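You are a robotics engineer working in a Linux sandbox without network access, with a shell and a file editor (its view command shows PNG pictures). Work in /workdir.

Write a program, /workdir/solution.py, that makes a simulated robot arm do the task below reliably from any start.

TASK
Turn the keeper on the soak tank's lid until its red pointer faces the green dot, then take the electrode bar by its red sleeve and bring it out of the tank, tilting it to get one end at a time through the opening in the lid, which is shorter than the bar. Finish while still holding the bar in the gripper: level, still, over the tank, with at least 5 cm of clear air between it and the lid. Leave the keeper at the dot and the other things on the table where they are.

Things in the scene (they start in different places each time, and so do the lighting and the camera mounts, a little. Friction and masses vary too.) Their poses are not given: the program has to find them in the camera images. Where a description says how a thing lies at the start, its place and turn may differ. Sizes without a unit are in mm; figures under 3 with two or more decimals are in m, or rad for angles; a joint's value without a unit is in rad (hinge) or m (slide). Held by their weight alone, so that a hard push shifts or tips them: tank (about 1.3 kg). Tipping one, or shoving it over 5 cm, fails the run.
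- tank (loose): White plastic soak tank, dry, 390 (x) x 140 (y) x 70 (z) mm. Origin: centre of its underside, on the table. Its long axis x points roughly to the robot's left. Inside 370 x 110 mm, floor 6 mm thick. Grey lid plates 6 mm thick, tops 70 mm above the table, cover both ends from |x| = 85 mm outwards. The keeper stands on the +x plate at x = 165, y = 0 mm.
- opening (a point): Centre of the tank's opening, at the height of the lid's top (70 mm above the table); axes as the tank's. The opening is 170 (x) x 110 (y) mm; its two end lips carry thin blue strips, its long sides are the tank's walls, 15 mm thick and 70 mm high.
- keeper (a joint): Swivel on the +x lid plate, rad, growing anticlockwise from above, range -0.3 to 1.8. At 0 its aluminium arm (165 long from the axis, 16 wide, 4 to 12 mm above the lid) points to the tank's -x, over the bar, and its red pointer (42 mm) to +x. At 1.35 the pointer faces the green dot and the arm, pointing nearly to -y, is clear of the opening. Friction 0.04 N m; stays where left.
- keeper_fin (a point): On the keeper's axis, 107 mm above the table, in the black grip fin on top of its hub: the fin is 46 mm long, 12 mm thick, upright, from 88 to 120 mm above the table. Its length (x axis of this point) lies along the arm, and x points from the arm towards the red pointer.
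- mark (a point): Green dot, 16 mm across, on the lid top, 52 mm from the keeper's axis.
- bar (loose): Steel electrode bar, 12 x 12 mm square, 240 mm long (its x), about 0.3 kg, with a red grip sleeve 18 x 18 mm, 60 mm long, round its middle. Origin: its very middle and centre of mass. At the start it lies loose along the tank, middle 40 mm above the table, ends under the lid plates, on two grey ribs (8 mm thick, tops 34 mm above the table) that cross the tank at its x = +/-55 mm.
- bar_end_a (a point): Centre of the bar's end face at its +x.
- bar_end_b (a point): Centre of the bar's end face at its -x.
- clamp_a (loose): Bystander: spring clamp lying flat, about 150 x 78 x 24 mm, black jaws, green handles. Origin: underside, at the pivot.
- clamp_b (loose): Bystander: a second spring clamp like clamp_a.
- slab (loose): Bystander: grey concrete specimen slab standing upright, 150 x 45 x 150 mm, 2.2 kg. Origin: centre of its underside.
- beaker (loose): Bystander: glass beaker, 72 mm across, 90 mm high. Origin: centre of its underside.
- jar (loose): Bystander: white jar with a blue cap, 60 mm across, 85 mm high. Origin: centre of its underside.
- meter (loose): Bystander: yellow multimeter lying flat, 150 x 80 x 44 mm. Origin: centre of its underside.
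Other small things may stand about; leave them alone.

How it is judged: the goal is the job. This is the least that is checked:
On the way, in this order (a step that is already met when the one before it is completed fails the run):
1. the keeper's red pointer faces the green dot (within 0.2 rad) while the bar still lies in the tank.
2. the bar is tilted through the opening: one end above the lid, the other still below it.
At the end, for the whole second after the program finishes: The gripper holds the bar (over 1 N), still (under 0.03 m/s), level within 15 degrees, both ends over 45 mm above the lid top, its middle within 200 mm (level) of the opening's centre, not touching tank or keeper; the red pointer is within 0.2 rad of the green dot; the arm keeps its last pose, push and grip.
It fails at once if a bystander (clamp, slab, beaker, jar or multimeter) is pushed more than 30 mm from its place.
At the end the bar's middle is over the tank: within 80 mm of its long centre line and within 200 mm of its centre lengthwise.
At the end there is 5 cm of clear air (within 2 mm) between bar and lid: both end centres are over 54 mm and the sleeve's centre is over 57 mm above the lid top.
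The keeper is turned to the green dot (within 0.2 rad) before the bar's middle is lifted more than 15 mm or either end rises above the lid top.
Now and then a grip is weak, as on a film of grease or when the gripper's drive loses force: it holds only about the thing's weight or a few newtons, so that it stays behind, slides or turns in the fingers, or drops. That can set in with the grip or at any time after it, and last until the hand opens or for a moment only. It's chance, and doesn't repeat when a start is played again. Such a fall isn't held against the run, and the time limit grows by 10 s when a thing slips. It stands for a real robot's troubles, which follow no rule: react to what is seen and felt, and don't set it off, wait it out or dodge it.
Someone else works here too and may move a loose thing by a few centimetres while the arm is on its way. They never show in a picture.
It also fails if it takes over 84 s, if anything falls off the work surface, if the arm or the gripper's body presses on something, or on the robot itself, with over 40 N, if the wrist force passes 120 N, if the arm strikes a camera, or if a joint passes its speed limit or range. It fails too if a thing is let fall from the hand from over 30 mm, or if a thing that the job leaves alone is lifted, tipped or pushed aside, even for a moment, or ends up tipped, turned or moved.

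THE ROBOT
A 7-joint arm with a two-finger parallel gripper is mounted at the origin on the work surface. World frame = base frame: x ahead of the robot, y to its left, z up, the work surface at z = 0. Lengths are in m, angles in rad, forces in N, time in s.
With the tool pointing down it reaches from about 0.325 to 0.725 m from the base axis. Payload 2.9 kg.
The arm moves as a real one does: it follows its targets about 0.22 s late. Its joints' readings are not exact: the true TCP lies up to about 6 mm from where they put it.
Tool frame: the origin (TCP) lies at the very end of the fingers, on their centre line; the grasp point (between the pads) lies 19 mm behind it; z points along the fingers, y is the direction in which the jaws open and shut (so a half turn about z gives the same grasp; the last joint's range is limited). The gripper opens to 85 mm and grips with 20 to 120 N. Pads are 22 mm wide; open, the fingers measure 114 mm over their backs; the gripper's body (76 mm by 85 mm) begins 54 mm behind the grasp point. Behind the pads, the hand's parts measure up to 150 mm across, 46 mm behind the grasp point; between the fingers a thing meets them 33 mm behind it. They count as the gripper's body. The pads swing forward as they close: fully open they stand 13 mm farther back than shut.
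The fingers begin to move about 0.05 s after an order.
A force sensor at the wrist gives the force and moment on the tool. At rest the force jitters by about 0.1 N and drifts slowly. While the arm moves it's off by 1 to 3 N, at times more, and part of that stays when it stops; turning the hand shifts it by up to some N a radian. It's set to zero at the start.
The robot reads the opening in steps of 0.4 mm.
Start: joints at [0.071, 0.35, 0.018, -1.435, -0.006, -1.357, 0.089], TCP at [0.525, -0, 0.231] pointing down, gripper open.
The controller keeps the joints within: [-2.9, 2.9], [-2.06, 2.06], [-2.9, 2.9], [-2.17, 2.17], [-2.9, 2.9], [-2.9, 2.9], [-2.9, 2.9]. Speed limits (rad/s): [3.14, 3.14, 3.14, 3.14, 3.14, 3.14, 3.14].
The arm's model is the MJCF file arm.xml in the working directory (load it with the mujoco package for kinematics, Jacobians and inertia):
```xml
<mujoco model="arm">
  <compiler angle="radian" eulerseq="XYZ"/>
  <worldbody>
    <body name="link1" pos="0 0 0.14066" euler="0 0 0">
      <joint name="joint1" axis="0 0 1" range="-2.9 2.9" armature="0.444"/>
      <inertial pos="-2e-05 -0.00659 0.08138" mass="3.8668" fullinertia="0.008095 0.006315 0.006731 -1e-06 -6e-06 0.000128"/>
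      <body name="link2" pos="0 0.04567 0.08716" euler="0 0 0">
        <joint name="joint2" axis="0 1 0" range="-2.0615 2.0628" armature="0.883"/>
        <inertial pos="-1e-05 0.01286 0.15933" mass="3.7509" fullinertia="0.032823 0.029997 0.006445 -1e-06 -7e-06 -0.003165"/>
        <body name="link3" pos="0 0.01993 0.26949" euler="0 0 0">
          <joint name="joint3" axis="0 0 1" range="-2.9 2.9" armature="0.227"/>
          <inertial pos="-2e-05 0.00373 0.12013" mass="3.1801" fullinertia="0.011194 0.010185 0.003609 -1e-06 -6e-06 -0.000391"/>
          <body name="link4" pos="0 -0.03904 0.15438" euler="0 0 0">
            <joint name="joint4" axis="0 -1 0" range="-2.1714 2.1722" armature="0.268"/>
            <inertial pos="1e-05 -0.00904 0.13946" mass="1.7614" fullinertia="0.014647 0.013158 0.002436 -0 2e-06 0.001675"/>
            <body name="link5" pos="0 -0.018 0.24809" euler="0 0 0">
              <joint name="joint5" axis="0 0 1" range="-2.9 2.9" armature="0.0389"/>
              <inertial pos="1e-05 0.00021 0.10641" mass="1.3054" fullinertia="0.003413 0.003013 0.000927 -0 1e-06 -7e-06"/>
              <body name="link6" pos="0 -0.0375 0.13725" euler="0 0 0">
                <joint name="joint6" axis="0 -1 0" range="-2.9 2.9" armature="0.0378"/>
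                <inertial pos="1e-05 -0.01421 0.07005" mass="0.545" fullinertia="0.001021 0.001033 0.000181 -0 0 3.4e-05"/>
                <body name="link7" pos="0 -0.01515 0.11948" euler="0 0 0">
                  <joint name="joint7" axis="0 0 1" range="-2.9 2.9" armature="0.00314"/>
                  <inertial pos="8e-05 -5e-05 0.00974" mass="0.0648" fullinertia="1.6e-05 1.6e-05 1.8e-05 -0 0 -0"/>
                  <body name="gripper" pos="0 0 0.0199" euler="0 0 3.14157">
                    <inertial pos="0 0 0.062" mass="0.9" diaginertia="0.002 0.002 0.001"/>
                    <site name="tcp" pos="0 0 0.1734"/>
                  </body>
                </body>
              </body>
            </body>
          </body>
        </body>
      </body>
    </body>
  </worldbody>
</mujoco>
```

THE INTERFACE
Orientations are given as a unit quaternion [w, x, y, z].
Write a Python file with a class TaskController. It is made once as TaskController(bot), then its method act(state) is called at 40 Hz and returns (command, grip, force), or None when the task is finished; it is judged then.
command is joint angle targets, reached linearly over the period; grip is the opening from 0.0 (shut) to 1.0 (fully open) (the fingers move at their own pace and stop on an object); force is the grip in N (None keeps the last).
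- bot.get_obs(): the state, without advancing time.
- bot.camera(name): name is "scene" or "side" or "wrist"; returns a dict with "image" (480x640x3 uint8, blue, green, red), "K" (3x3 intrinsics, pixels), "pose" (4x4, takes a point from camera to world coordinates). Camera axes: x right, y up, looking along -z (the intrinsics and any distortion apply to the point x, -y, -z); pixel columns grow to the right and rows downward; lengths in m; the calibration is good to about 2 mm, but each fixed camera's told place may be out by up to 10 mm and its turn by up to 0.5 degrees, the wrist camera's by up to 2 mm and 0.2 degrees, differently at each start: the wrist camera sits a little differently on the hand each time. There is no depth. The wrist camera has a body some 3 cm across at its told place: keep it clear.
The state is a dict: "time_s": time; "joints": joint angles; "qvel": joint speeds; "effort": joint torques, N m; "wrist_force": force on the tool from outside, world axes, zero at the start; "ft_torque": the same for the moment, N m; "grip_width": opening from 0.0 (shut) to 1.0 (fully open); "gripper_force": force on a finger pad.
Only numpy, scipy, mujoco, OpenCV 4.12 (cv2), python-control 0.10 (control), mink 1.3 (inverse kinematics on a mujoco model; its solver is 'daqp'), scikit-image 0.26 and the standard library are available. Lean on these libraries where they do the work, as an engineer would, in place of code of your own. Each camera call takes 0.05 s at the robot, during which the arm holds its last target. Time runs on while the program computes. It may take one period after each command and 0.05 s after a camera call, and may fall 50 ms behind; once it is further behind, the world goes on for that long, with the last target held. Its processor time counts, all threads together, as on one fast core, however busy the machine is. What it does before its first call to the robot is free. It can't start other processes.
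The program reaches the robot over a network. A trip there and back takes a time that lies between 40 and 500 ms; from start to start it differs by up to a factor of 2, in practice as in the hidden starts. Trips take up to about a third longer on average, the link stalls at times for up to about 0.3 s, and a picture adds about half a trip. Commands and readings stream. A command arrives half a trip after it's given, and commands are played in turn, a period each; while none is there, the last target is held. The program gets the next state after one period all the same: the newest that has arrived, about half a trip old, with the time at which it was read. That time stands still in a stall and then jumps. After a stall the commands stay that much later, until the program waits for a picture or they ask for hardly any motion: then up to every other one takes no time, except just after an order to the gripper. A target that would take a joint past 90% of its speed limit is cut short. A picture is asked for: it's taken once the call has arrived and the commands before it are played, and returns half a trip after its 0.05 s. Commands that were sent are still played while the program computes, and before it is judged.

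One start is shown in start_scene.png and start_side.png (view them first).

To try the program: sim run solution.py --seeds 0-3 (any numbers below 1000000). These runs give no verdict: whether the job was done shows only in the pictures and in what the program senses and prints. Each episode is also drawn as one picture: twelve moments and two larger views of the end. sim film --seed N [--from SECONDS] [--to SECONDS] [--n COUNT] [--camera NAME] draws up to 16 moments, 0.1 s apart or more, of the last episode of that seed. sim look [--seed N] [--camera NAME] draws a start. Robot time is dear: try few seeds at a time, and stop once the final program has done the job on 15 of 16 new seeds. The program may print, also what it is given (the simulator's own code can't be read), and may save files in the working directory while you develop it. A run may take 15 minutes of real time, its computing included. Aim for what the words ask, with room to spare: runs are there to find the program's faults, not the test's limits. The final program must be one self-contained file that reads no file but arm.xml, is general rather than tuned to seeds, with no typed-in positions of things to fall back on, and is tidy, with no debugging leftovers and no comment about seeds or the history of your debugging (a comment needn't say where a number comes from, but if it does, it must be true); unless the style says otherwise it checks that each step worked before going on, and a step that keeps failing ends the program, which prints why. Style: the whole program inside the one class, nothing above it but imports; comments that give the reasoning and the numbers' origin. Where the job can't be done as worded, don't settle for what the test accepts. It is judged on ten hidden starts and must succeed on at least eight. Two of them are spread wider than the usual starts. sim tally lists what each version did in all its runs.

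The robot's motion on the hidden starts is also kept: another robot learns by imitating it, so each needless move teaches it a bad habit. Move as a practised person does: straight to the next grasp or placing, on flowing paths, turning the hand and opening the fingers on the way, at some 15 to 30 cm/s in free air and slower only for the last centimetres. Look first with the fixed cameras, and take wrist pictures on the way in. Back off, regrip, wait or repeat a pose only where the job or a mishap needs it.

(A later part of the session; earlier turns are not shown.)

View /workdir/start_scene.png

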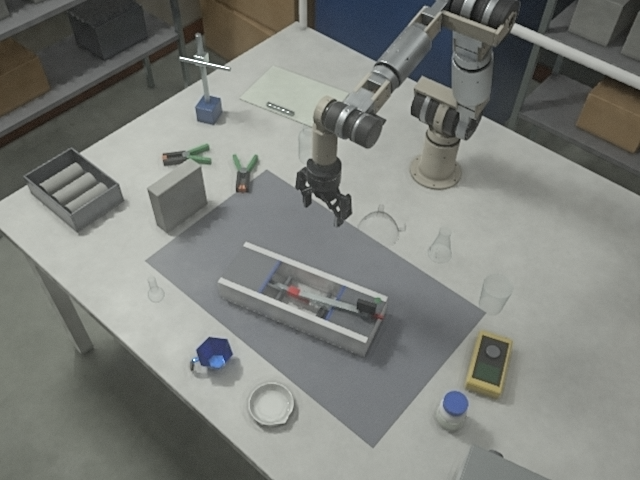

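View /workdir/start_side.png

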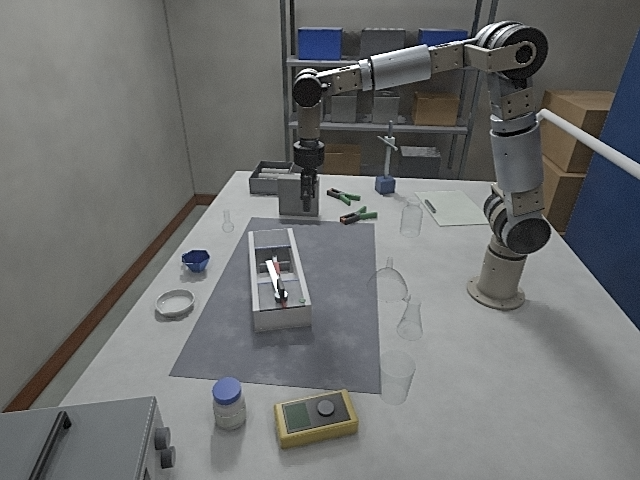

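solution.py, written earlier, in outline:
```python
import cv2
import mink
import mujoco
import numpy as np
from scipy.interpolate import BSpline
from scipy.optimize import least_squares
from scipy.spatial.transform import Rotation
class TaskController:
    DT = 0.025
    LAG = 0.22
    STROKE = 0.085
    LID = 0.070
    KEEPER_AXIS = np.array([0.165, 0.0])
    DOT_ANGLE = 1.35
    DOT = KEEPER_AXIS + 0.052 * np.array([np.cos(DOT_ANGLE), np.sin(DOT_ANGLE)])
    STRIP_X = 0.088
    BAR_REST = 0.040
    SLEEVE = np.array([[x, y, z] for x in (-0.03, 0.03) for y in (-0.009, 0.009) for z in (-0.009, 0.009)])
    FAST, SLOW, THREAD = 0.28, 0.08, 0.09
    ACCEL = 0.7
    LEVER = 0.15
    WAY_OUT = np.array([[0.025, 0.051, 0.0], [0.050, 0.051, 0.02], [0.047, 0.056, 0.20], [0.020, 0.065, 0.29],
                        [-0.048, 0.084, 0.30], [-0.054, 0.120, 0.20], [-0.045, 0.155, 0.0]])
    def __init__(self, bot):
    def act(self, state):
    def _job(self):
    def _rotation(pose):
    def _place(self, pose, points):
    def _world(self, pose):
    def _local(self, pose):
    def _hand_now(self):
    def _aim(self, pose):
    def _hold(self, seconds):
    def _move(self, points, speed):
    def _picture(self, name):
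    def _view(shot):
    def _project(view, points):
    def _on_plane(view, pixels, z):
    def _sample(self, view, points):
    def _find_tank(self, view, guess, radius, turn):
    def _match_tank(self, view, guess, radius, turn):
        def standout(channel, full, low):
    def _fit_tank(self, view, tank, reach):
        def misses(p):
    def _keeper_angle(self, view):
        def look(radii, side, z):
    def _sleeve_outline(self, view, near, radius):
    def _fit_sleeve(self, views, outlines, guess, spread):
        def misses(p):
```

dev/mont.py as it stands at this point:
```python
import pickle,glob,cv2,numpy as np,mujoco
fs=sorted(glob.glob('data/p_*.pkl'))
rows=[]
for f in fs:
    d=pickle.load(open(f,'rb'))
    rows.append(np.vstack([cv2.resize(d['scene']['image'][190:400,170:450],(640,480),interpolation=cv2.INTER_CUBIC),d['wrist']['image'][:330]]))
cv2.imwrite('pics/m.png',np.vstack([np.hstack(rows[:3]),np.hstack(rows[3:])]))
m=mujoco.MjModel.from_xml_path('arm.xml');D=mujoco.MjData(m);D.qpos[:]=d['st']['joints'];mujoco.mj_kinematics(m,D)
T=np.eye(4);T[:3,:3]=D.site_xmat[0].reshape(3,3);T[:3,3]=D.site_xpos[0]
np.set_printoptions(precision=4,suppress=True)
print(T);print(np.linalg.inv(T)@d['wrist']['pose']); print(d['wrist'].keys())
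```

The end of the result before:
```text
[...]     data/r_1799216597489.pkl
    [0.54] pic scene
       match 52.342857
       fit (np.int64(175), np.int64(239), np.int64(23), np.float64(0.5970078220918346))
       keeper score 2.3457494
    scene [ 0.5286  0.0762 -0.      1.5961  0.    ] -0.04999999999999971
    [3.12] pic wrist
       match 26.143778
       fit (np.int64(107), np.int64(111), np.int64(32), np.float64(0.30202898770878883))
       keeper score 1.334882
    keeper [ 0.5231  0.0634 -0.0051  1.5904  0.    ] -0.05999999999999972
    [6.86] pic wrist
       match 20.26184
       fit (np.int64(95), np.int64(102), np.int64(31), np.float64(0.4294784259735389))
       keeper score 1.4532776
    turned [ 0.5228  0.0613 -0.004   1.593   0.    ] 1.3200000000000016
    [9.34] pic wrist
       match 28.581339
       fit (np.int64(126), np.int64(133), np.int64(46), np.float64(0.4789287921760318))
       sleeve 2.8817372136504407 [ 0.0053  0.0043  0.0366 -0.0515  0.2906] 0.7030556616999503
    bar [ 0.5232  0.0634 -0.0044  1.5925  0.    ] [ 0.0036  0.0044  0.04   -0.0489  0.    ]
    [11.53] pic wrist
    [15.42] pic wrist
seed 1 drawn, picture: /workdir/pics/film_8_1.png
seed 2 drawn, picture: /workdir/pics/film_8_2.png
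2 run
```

```bash
cd /workdir; cat > dev/show.py <<'E'
import sys,pickle,numpy as np,cv2
sys.path.insert(0,'.');from solution import TaskController as T
c=T(None)
L=pickle.load(open(sys.argv[1],'rb'))
ims=[p['image'].copy() for p in L['pics']]
for im,p in zip(ims,L['pics']): cv2.putText(im,'%.2f'%p['st']['time_s'],(5,20),0,.7,(0,255,255),2)
if len(sys.argv)>2: ims=[ims[int(i)] for i in sys.argv[2].split(',')]
while len(ims)%3: ims.append(ims[0]*0)
cv2.imwrite('pics/m.png',np.vstack([np.hstack(ims[i:i+3]) for i in range(0,len(ims),3)]))
E
cat > dev/trace.py <<'E'
import sys,pickle,numpy as np
sys.path.insert(0,'.');from solution import TaskController as T
np.set_printoptions(precision=1,suppress=True,linewidth=200,floatmode='fixed')
c=T(None);L=pickle.load(open(sys.argv[1],'rb'));a,b,k=(list(map(float,sys.argv[2:]))+[0,99,4][len(sys.argv)-2:])
S=np.array([1000,1000,1000,57.3,57.3]);c.tank=L['pics'][-1]['tank']
for i,(st,cm,po) in enumerate(zip(L['st'],L['cmd'],L['pose'])):
    if i%int(k) or not a<=st['time_s']<=b: continue
    c.state=st;print('%5.2f'%st['time_s'],c._local(po)*S,c._local(c._hand_now())*S,'g%.2f w%.1f f%.1f'%(cm[1],st['grip_width']*85,st['gripper_force']),st['wrist_force'],st['ft_torque']*100)
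E
python dev/show.py data/r_1799216597489.pkl; python dev/trace.py data/r_1799216597489.pkl
```

View /workdir/pics/m.png

View /workdir/pics/film_8_2.png

```text
 0.00 [-60.9  -0.4 232.6  88.5  -0.4] [-61.4  -0.4 232.6  88.7  -0.4] g0.80 w85.0 f0.0 [0.0 0.0 0.0] [ 0.1  0.5 -0.3]
 0.70 [-57.6  -0.4 232.0  87.2  -0.3] [-61.4  -0.4 232.7  88.7  -0.3] g0.80 w85.0 f0.0 [ 0.1  0.0 -0.0] [-0.2 -1.4 -0.4]
 0.78 [-49.2  -0.6 230.4  84.0  -0.3] [-61.4  -0.4 232.7  88.7  -0.3] g0.80 w85.0 f0.0 [ 0.1 -0.1 -0.0] [-1.2  0.1  0.1]
 0.88 [-36.0  -0.9 227.9  79.0  -0.3] [-61.4  -0.4 232.7  88.7  -0.3] g0.80 w85.0 f0.0 [ 0.1 -0.1  0.0] [-0.2  0.7  0.3]
 0.98 [-18.1  -1.2 224.4  72.1  -0.3] [-61.4  -0.4 232.7  88.7  -0.3] g0.80 w85.0 f0.0 [-0.1 -0.0  0.1] [-0.5 -0.7  0.1]
 1.11 [  1.3  -1.6 220.3  64.7  -0.3] [-61.4  -0.4 232.7  88.7  -0.3] g0.80 w85.0 f0.0 [ 0.1 -0.0 -0.0] [0.2 0.5 1.3]
 1.18 [ 20.7  -2.0 216.0  57.3  -0.2] [-61.4  -0.4 232.7  88.7  -0.3] g0.80 w80.5 f0.0 [-0.0 -0.2 -0.1] [-0.7  1.1  0.4]
 1.28 [ 40.1  -2.4 211.4  49.9  -0.2] [-61.3  -0.4 232.7  88.2  -0.3] g0.80 w68.5 f0.0 [ 0.1 -0.3 -0.1] [ 1.2  0.2 -0.6]
 1.38 [ 59.4  -2.8 206.4  42.5  -0.2] [-59.0  -0.5 232.8  87.0  -0.3] g0.80 w68.2 f0.0 [ 0.1 -0.8 -1.0] [-0.8 -0.8  0.7]
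 1.48 [ 78.6  -3.1 201.0  35.2  -0.1] [-52.2  -1.4 232.8  84.4  -0.2] g0.80 w68.2 f0.0 [ 0.7 -0.9 -1.1] [-2.3  0.2 -0.3]
 1.59 [ 97.7  -3.5 195.0  27.9  -0.1] [-39.9  -3.1 231.6  79.8  -0.0] g0.80 w68.2 f0.0 [0.3 1.2 0.4] [-2.3  0.1 -1.0]
 1.69 [116.8  -3.9 188.2  20.6  -0.1] [-24.3  -3.7 228.7  73.9  -0.0] g0.80 w68.2 f0.0 [ 0.4 -1.2 -1.0] [-1.0  0.8  0.4]
 1.78 [135.5  -4.3 180.3  13.5  -0.1] [ -8.0  -4.2 225.3  67.7  -0.0] g0.80 w68.2 f0.0 [ 0.2 -0.2 -0.8] [-1.2  0.8  0.7]
 1.83 [153.7  -4.6 170.5   6.5  -0.0] [  1.4  -4.5 223.3  64.1  -0.0] g0.80 w68.2 f0.0 [ 1.1 -0.3 -0.7] [0.0 1.4 0.9]
 1.91 [167.5  -4.9 159.8   1.2  -0.0] [ 15.6  -4.8 220.2  58.7  -0.1] g0.80 w68.2 f0.0 [-1.1 -1.0  1.8] [1.0 0.7 1.1]
 2.11 [175.4  -5.0 149.3  -1.8  -0.0] [ 52.8  -3.8 209.4  44.3  -0.3] g0.80 w68.2 f0.0 [ 0.6 -1.1 -1.3] [-0.1  0.1 -0.6]
 2.20 [177.7  -5.1 141.4  -2.6  -0.0] [ 69.9  -2.6 203.3  37.7  -0.4] g0.80 w68.2 f0.0 [-0.7  1.1 -1.3] [0.8 2.4 0.2]
 2.30 [177.8  -5.1 139.4  -2.7   0.0] [ 88.4  -2.4 198.0  31.3  -0.4] g0.80 w68.2 f0.0 [ 1.1 -0.4  0.1] [-0.2  0.1  0.3]
 2.40 [177.6  -5.0 139.3  -2.7   0.0] [106.4  -2.5 192.1  24.6  -0.3] g0.80 w68.2 f0.0 [-2.3  0.5  0.3] [1.9 1.0 0.8]
 3.23 [174.4  -3.9 135.7  -2.9   0.0] [180.1  -5.0 140.8  -2.5  -0.1] g0.80 w68.2 f0.0 [-0.5 -0.6  0.1] [-0.1  0.5  0.7]
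 3.38 [169.4  -2.0 126.4  -3.2   0.0] [179.7  -4.7 140.0  -2.5  -0.1] g0.80 w68.2 f0.0 [-0.5 -0.3  0.3] [1.3 0.7 0.3]
 3.47 [166.5  -0.9 115.2  -3.5   0.0] [179.3  -4.7 139.8  -2.6  -0.1] g0.80 w68.2 f0.0 [-0.7 -0.3  0.2] [-0.3  1.3 -0.2]
 3.59 [165.2  -0.4 103.8  -3.5   0.0] [178.7  -4.8 139.6  -2.6  -0.0] g0.80 w68.2 f0.0 [-0.4 -0.5  0.3] [1.0 0.2 1.1]
 3.69 [165.0  -0.3  97.2  -3.6   0.0] [178.4  -4.9 139.5  -2.6  -0.0] g0.80 w68.2 f0.0 [-0.5 -0.4  0.3] [0.3 0.2 0.8]
 3.79 [165.0  -0.3  96.4  -3.6   0.0] [178.1  -5.0 139.3  -2.7  -0.0] g0.00 w68.2 f0.0 [-0.6 -0.2  0.5] [ 0.8 -0.7  0.8]
 3.90 [165.0  -0.3  96.4  -3.6   0.0] [176.6  -4.4 137.0  -2.8  -0.0] g0.00 w68.2 f0.0 [-0.7  0.2  0.8] [ 0.5 -0.4  0.9]
 3.99 [165.0  -0.3  96.4  -3.6   0.0] [173.8  -3.3 132.3  -3.0   0.0] g0.00 w68.2 f0.0 [-0.1  0.5  0.1] [1.5 0.7 0.1]
 4.09 [165.0  -0.3  96.4  -3.6   0.0] [170.3  -2.2 125.3  -3.2  -0.0] g0.00 w68.2 f0.0 [-0.1 -0.9  0.2] [0.3 0.2 1.0]
 4.19 [165.0  -0.3  96.4  -3.6   0.0] [167.7  -1.1 115.9  -3.4  -0.0] g0.00 w68.2 f0.0 [-1.1  0.1  0.3] [-0.3  1.4  0.4]
 4.29 [165.0  -0.3  96.4  -3.6   0.0] [165.8  -0.8 107.8  -3.5   0.0] g0.00 w68.2 f0.0 [-0.2  0.1 -0.2] [-0.2  0.0  0.7]
 4.39 [165.0  -0.3  96.4  -3.6   0.0] [164.8  -0.6 101.4  -3.6   0.0] g0.00 w61.1 f0.0 [-1.2 -0.6 -0.4] [0.8 0.5 0.8]
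 4.49 [165.0  -0.3  96.4  -3.2   0.0] [164.3  -0.7  98.4  -3.6  -0.0] g0.00 w46.4 f0.0 [-0.9  0.2  0.2] [ 0.1 -0.2  0.3]
 4.60 [165.0  -0.3  96.4  -0.6   0.0] [164.1  -0.8  97.2  -3.6  -0.0] g0.00 w29.9 f0.0 [-0.5 -0.2  0.3] [-0.1 -0.7  1.1]
 4.67 [165.0  -0.3  96.4   4.7   0.0] [164.0  -0.8  96.9  -3.7  -0.0] g0.00 w20.0 f0.0 [-0.5 -0.2  0.4] [0.5 1.3 0.4]
 4.75 [165.0  -0.3  96.4  12.1   0.0] [164.0  -1.4  96.8  -3.1  -0.0] g0.00 w11.2 f33.1 [-0.1  1.4  3.6] [38.0 26.3  0.8]
 4.90 [165.0  -0.3  96.4  19.7   0.0] [164.0  -1.4  96.8  -3.3  -0.0] g0.00 w11.2 f32.7 [0.3 0.2 1.5] [10.2 15.8  4.6]
 4.95 [165.0  -0.3  96.4  27.3   0.0] [164.0  -1.4  96.9  -3.3  -0.0] g0.00 w11.2 f32.7 [ 0.5 -0.1  1.5] [ 3.1 11.8  4.5]
 5.03 [165.0  -0.3  96.4  34.9   0.0] [164.0  -1.4  96.8  -3.4  -0.0] g0.00 w11.2 f32.7 [0.2 0.1 1.6] [ 8.1 14.9  5.0]
 5.16 [165.0  -0.3  96.4  42.5   0.0] [164.0  -1.4  96.9  -3.4  -0.0] g0.00 w11.2 f32.7 [ 0.4 -0.0  1.8] [ 4.8 14.5 -0.2]
 5.27 [165.0  -0.3  96.4  50.1   0.0] [164.0  -1.4  96.8  -1.3  -0.0] g0.00 w11.2 f32.7 [ 0.6 -0.1  2.1] [ 4.3 17.2 -4.8]
 5.37 [165.0  -0.3  96.4  57.7   0.0] [164.0  -1.3  96.8   3.2  -0.0] g0.00 w11.2 f32.7 [0.0 0.5 1.3] [ 7.4 18.8 -5.7]
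 5.49 [165.0  -0.3  96.4  65.3   0.0] [164.0  -1.2  96.9  10.6   0.0] g0.00 w11.2 f32.7 [-0.4  0.2  1.8] [12.0 20.4 -5.8]
 5.59 [165.0  -0.3  96.4  71.9   0.0] [164.0  -1.1  96.8  17.2   0.0] g0.00 w11.2 f32.7 [-0.6  1.2  2.4] [13.5 21.8 -6.7]
 5.67 [165.0  -0.3  96.4  75.9   0.0] [164.0  -1.0  96.8  22.6   0.0] g0.00 w11.2 f32.7 [ 0.7 -0.4  1.0] [14.4 23.7 -6.1]
 5.77 [165.0  -0.3  96.4  77.2   0.0] [163.9  -0.9  96.8  29.7   0.0] g0.00 w11.2 f32.7 [ 0.7 -0.8  2.8] [14.0 23.9 -5.8]
 5.88 [165.0  -0.3  96.4  77.2   0.0] [163.8  -0.8  96.8  37.3   0.0] g0.00 w11.2 f32.7 [ 1.1 -1.5  2.1] [14.8 25.3 -6.5]
 5.99 [165.0  -0.3  96.4  77.2   0.0] [163.8  -0.7  96.8  44.8   0.0] g0.00 w11.2 f32.6 [0.7 0.1 1.5] [16.4 25.8 -6.6]
 6.09 [165.0  -0.3  96.4  77.2   0.0] [163.7  -0.7  96.8  52.1   0.0] g0.00 w11.2 f32.7 [-1.1 -0.8  2.7] [ 9.2 41.2 -7.1]
 6.88 [165.0  -0.3  97.2  77.2   0.0] [163.8   0.1  95.9  76.9  -0.1] g0.55 w44.3 f0.0 [ 0.3 -0.2  0.4] [ 0.4 -0.1  0.6]
 7.08 [164.4  -0.2 104.0  77.1   0.0] [164.4   0.1  95.9  77.1  -0.1] g0.55 w46.7 f0.0 [ 0.2 -0.1  0.0] [-0.1  0.7 -0.3]
 7.17 [161.6  -0.0 117.0  76.0   0.0] [164.5   0.0  95.9  77.2  -0.1] g0.55 w46.7 f0.0 [ 0.1 -0.1  0.1] [0.8 1.0 0.9]
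 7.27 [154.6   0.1 131.6  72.8   0.0] [164.6   0.0  95.9  77.2  -0.0] g0.55 w46.7 f0.0 [-0.1 -0.2  0.2] [ 0.4 -1.0  0.2]
 7.38 [142.9   0.3 143.9  67.2   0.0] [164.6   0.0  95.9  77.2  -0.0] g0.55 w46.7 f0.0 [-0.1 -0.2  0.1] [-0.0  0.2  0.0]
 7.48 [126.9   0.4 152.9  59.5   0.0] [164.7  -0.0  95.9  77.2  -0.0] g0.55 w46.7 f0.0 [-0.1 -0.1  0.1] [-0.7  0.9 -1.0]
 7.59 [110.2   0.4 157.8  51.3   0.0] [164.7  -0.0  95.9  77.2  -0.0] g0.55 w46.7 f0.0 [-0.2 -0.1  0.2] [ 0.6 -0.2  0.2]
 7.69 [ 93.3   0.5 160.3  43.0   0.0] [164.2   0.9  96.0  77.2  -0.2] g0.55 w46.7 f0.0 [ 0.2 -0.2 -0.8] [ 1.2 -1.6 -0.8]
 7.78 [ 76.4   0.5 160.8  34.7   0.0] [163.3   2.3 100.2  77.0  -0.4] g0.55 w46.7 f0.0 [-0.9  0.4 -1.5] [0.3 0.7 1.0]
 7.86 [ 59.3   0.4 159.0  26.4   0.0] [162.7   1.9 110.4  76.1  -0.2] g0.55 w46.7 f0.0 [-1.4 -0.6 -0.2] [ 2.7 -0.7  0.3]
 7.96 [ 42.2   0.4 153.9  18.4   0.0] [160.0   2.1 124.4  73.7  -0.1] g0.55 w46.7 f0.0 [-1.2  0.9  0.4] [9.3 2.0 1.1]
 8.06 [ 25.7   0.4 144.1  10.9   0.0] [149.1   1.3 136.7  68.9   0.1] g0.55 w46.7 f0.0 [-0.6  0.2  1.6] [0.7 0.0 0.2]
 8.13 [ 12.3   0.4 130.2   5.2   0.0] [139.4   0.5 144.8  64.2   0.1] g0.55 w46.7 f0.0 [-0.2  0.2  0.8] [1.1 1.1 0.2]
 8.28 [  3.8   0.4 115.8   2.0   0.0] [117.0  -2.7 157.0  52.8   0.4] g0.55 w46.7 f0.0 [-1.4 -0.0  0.3] [ 1.1 -0.2 -0.5]
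 8.38 [ -0.5   0.4 105.4   0.5   0.0] [100.2  -2.9 160.3  44.7   0.4] g0.55 w46.7 f0.0 [ 0.5 -0.4  0.2] [-2.4 -0.7  0.7]
 8.49 [ -2.0   0.4 100.9   0.1   0.0] [ 81.7  -2.1 161.1  35.8   0.2] g0.55 w46.7 f0.0 [ 1.1 -2.0 -0.4] [ 2.0 -0.8  0.3]
 8.59 [ -2.1   0.4 100.5   0.0   0.0] [ 64.4  -1.1 159.5  28.2   0.2] g0.55 w46.7 f0.0 [ 0.5 -0.6 -2.0] [-0.3  1.7  0.5]
 9.39 [-1.6  0.7 98.7 -0.2  0.0] [ -2.0  -0.4 102.9   0.2   0.0] g0.55 w46.7 f0.0 [-0.6 -0.4  0.3] [-0.9 -0.2 -0.8]
 9.50 [ 0.0  1.9 90.6 -1.0  0.0] [ -2.2  -0.1 101.7   0.1   0.0] g0.55 w46.7 f0.0 [-0.6 -0.6 -0.1] [ 2.4 -0.1 -0.3]
 9.60 [ 1.8  3.1 77.3 -1.9  0.0] [ -2.0   0.2 101.1   0.1   0.0] g0.55 w46.7 f0.0 [-0.6 -0.6  0.1] [-0.5 -0.7  0.5]
 9.76 [ 2.8  3.8 63.6 -2.4  0.0] [ -2.1   0.3 100.7   0.0   0.0] g0.55 w46.7 f0.0 [-0.7 -0.4  0.2] [0.2 0.3 0.2]
 9.85 [ 3.3  4.2 49.7 -2.7  0.0] [ -2.1   0.4 100.6   0.0   0.0] g0.55 w46.7 f0.0 [-0.6 -0.3  0.2] [ 0.3 -0.0  1.2]
 9.97 [ 3.6  4.3 36.8 -2.8  0.0] [ -2.2   0.4 100.6   0.0   0.0] g0.55 w46.7 f0.0 [-0.7 -0.4  0.3] [0.2 1.3 0.4]
10.07 [ 3.6  4.4 29.9 -2.8  0.0] [ -2.2   0.4 100.5   0.0   0.0] g0.55 w46.7 f0.0 [-0.7 -0.4  0.4] [-0.3 -0.8  0.8]
10.17 [ 3.6  4.4 29.0 -2.8  0.0] [-2.2  0.4 99.5 -0.2 -0.0] g0.55 w46.7 f0.0 [-0.4 -0.5  0.5] [-0.1 -0.3  0.3]
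10.24 [ 3.6  4.4 29.0 -2.8  0.0] [-2.2  0.7 97.1 -0.5 -0.0] g0.00 w46.7 f0.0 [-1.0 -1.1  0.9] [ 0.4  0.5 -0.0]
10.35 [ 3.6  4.4 29.0 -2.8  0.0] [-1.1  1.6 88.9 -1.2 -0.0] g0.00 w46.7 f0.0 [-0.5 -0.6  0.2] [-0.2 -1.2  0.3]
10.45 [ 3.6  4.4 29.0 -2.8  0.0] [ 0.5  2.7 77.5 -1.9 -0.0] g0.00 w46.7 f0.0 [-0.8 -0.3  0.3] [0.5 0.5 1.1]
10.53 [ 3.6  4.4 29.0 -2.8  0.0] [ 1.8  3.4 66.9 -2.3 -0.1] g0.00 w46.7 f0.0 [-0.5  0.5 -0.6] [ 1.8 -0.2 -0.4]
10.63 [ 3.6  4.4 29.0 -2.8  0.0] [ 3.0  4.0 53.5 -2.6 -0.1] g0.00 w46.7 f0.0 [-0.4 -0.3 -1.3] [ 0.9 -0.1  0.6]
11.56 [ 3.6  4.4 29.9 -2.8  0.0] [ 3.8  3.7 29.2 -2.8 -0.0] g0.00 w17.2 f34.8 [-0.3 -0.4  4.8] [ 1.2 -3.5 -1.2]
11.64 [ 4.8  4.1 35.2 -2.6  0.0] [ 3.8  3.7 29.1 -2.8 -0.0] g0.00 w17.2 f34.9 [-0.4 -0.3  4.7] [ 0.7 -3.8 -1.2]
11.74 [ 8.9  3.3 39.0 -2.1  0.0] [ 3.8  3.7 29.1 -2.8 -0.0] g0.00 w17.2 f34.9 [-0.5 -0.2  4.8] [ 4.8 -2.6 -5.0]
11.83 [14.4  2.2 40.0 -1.4  0.0] [ 3.8  3.7 29.1 -2.8 -0.0] g0.00 w17.2 f35.0 [-0.4 -0.2  5.0] [ 6.7 -1.8 -3.2]
11.97 [20.0  1.2 40.0 -0.8  0.0] [ 3.8  3.7 29.0 -2.8 -0.0] g0.00 w17.2 f35.0 [-0.4 -0.2  4.9] [ 5.5  0.2 -4.2]
12.07 [25.8  0.5 40.0 -0.3  0.2] [ 3.8  3.7 29.0 -2.8 -0.0] g0.00 w17.2 f35.0 [-0.4 -0.2  4.9] [ 4.6 -1.1 -3.8]
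12.17 [31.8  0.1 40.0 -0.1  0.3] [ 3.8  3.7 29.0 -2.8 -0.0] g0.00 w17.2 f35.0 [-0.4 -0.1  4.9] [ 6.4 -2.0 -3.8]
12.25 [37.7  0.0 40.0 -0.0  0.6] [ 3.8  3.7 29.1 -2.8 -0.0] g0.00 w17.2 f34.7 [ 1.8 -0.4  2.9] [  5.5 -30.9  -3.2]
12.38 [43.3 -0.0 40.2 -0.0  1.3] [ 4.6  8.9 29.4 -2.5  0.2] g0.00 w17.2 f33.7 [-0.9 -0.2 -4.3] [-0.4  1.9  0.7]
12.47 [47.1  0.0 41.0 -0.0  3.1] [ 7.5  8.2 32.4 -2.1  0.2] g0.00 w17.2 f31.3 [-0.7 -1.7 -3.4] [-2.3 -2.4  0.2]
12.57 [47.6 -0.0 42.2 -0.0  5.5] [12.5  5.1 35.9 -1.5  0.1] g0.00 w17.2 f30.8 [-0.2 -0.4 -3.8] [ 2.2 -1.6  1.6]
12.68 [46.0  0.0 43.6  0.0  8.1] [18.7  3.1 38.0 -0.9  0.1] g0.00 w17.2 f30.8 [-0.8 -0.7 -3.1] [0.8 0.3 0.3]
12.77 [42.4  0.0 45.5 -0.0 10.6] [24.3  1.6 39.7 -0.5  0.1] g0.00 w17.2 f30.8 [-0.2 -0.2 -3.2] [2.1 0.0 0.6]
12.87 [36.6  0.0 47.8  0.0 12.7] [30.2  0.3 41.3 -0.2  0.3] g0.00 w17.2 f30.8 [-0.8  0.7 -3.0] [3.2 1.2 0.5]
12.97 [28.9  0.0 50.5  0.0 14.4] [36.0 -0.6 42.8 -0.1  0.5] g0.00 w17.2 f30.8 [-0.4 -0.9 -3.1] [3.2 1.5 1.9]
13.07 [19.7  0.0 53.3  0.0 15.5] [41.6 -0.6 42.7 -0.1  1.5] g0.00 w17.2 f30.8 [-0.3 -0.5 -3.6] [6.1 0.5 0.8]
13.17 [ 9.9  0.0 56.3  0.0 16.2] [45.1 -0.3 43.0 -0.0  2.9] g0.00 w17.2 f30.8 [-0.1 -0.2 -3.3] [10.6  2.2  1.3]
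13.27 [-0.4  0.0 59.2  0.0 16.6] [46.8 -0.4 43.8  0.0  4.9] g0.00 w17.2 f30.8 [-0.5  1.0 -3.6] [14.8  1.7  1.1]
13.30 [-10.9   0.0  62.2   0.0  16.8] [47.1 -0.6 44.1  0.0  5.6] g0.00 w17.2 f30.8 [-1.1  0.5 -3.4] [14.8  3.5  0.1]
13.40 [-21.4  -0.0  65.2   0.0  16.9] [47.5 -0.8 45.4  0.2  7.9] g0.00 w17.2 f30.8 [-0.3 -0.7 -3.7] [18.4  1.7  1.1]
13.57 [-31.8   0.0  69.1  -0.0  16.9] [46.0 -0.3 47.9  0.5 10.9] g0.00 w17.2 f30.8 [-0.6  0.2 -3.8] [27.4  0.7  0.4]
13.62 [-41.9   0.0  74.5  -0.0  16.5] [42.2 -0.5 49.2  0.5 12.0] g0.00 w17.2 f30.8 [-0.7 -1.4 -3.1] [26.4  2.6 -0.3]
13.77 [-50.6   0.0  83.0  -0.0  15.5] [32.6 -2.0 53.2  0.5 14.1] g0.00 w17.2 f30.9 [-0.9 -0.2 -3.9] [32.3  4.9 -0.1]
13.88 [-54.0   0.0  94.3   0.0  13.8] [22.2 -2.5 54.6  0.4 15.2] g0.00 w17.2 f30.9 [-0.5  0.2 -4.0] [39.2 -0.9  2.1]
13.97 [-53.4   0.0 109.1  -0.0  10.5] [ 9.9 -0.5 54.8  0.2 16.1] g0.00 w17.2 f30.8 [-0.9  0.2 -3.4] [39.4  4.9 -1.2]
14.07 [-50.6  -0.0 124.2   0.0   6.2] [-1.8 -0.4 58.1  0.1 16.5] g0.00 w17.2 f30.8 [ 0.2 -0.3 -3.2] [39.8  1.1  0.4]
14.17 [-47.4   0.0 136.1   0.0   2.6] [-12.2  -0.3  61.5   0.1  16.7] g0.00 w17.2 f30.9 [ 0.8 -0.2 -2.5] [39.5  1.1  0.3]
14.27 [-45.5  -0.0 142.5   0.0   0.5] [-23.2  -0.2  65.6   0.0  16.8] g0.00 w17.2 f30.9 [-1.1  0.6 -3.9] [39.2  0.6  0.1]
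14.29 [-45.0  -0.0 144.0   0.0   0.0] [-25.8  -0.2  66.7  -0.0  16.8] g0.00 w17.2 f30.9 [-0.2  0.5 -4.5] [38.6  2.2  0.2]
14.39 [-45.0  -0.0 144.0   0.0   0.0] [-36.8  -0.6  72.3   0.1  16.7] g0.00 w17.2 f30.8 [-0.5 -0.8 -4.9] [42.7  5.1  0.2]
14.57 [-45.0  -0.0 144.0   0.0   0.0] [-52.5   2.7  85.1   0.2  15.2] g0.00 w17.2 f30.8 [-2.3  0.0 -3.6] [31.4  7.6 -3.0]
14.64 [-45.0  -0.0 144.0   0.0   0.0] [-55.4   3.8  93.1   0.2  13.6] g0.00 w17.2 f30.8 [-1.4  0.6 -3.3] [29.0  1.2 -0.4]
```

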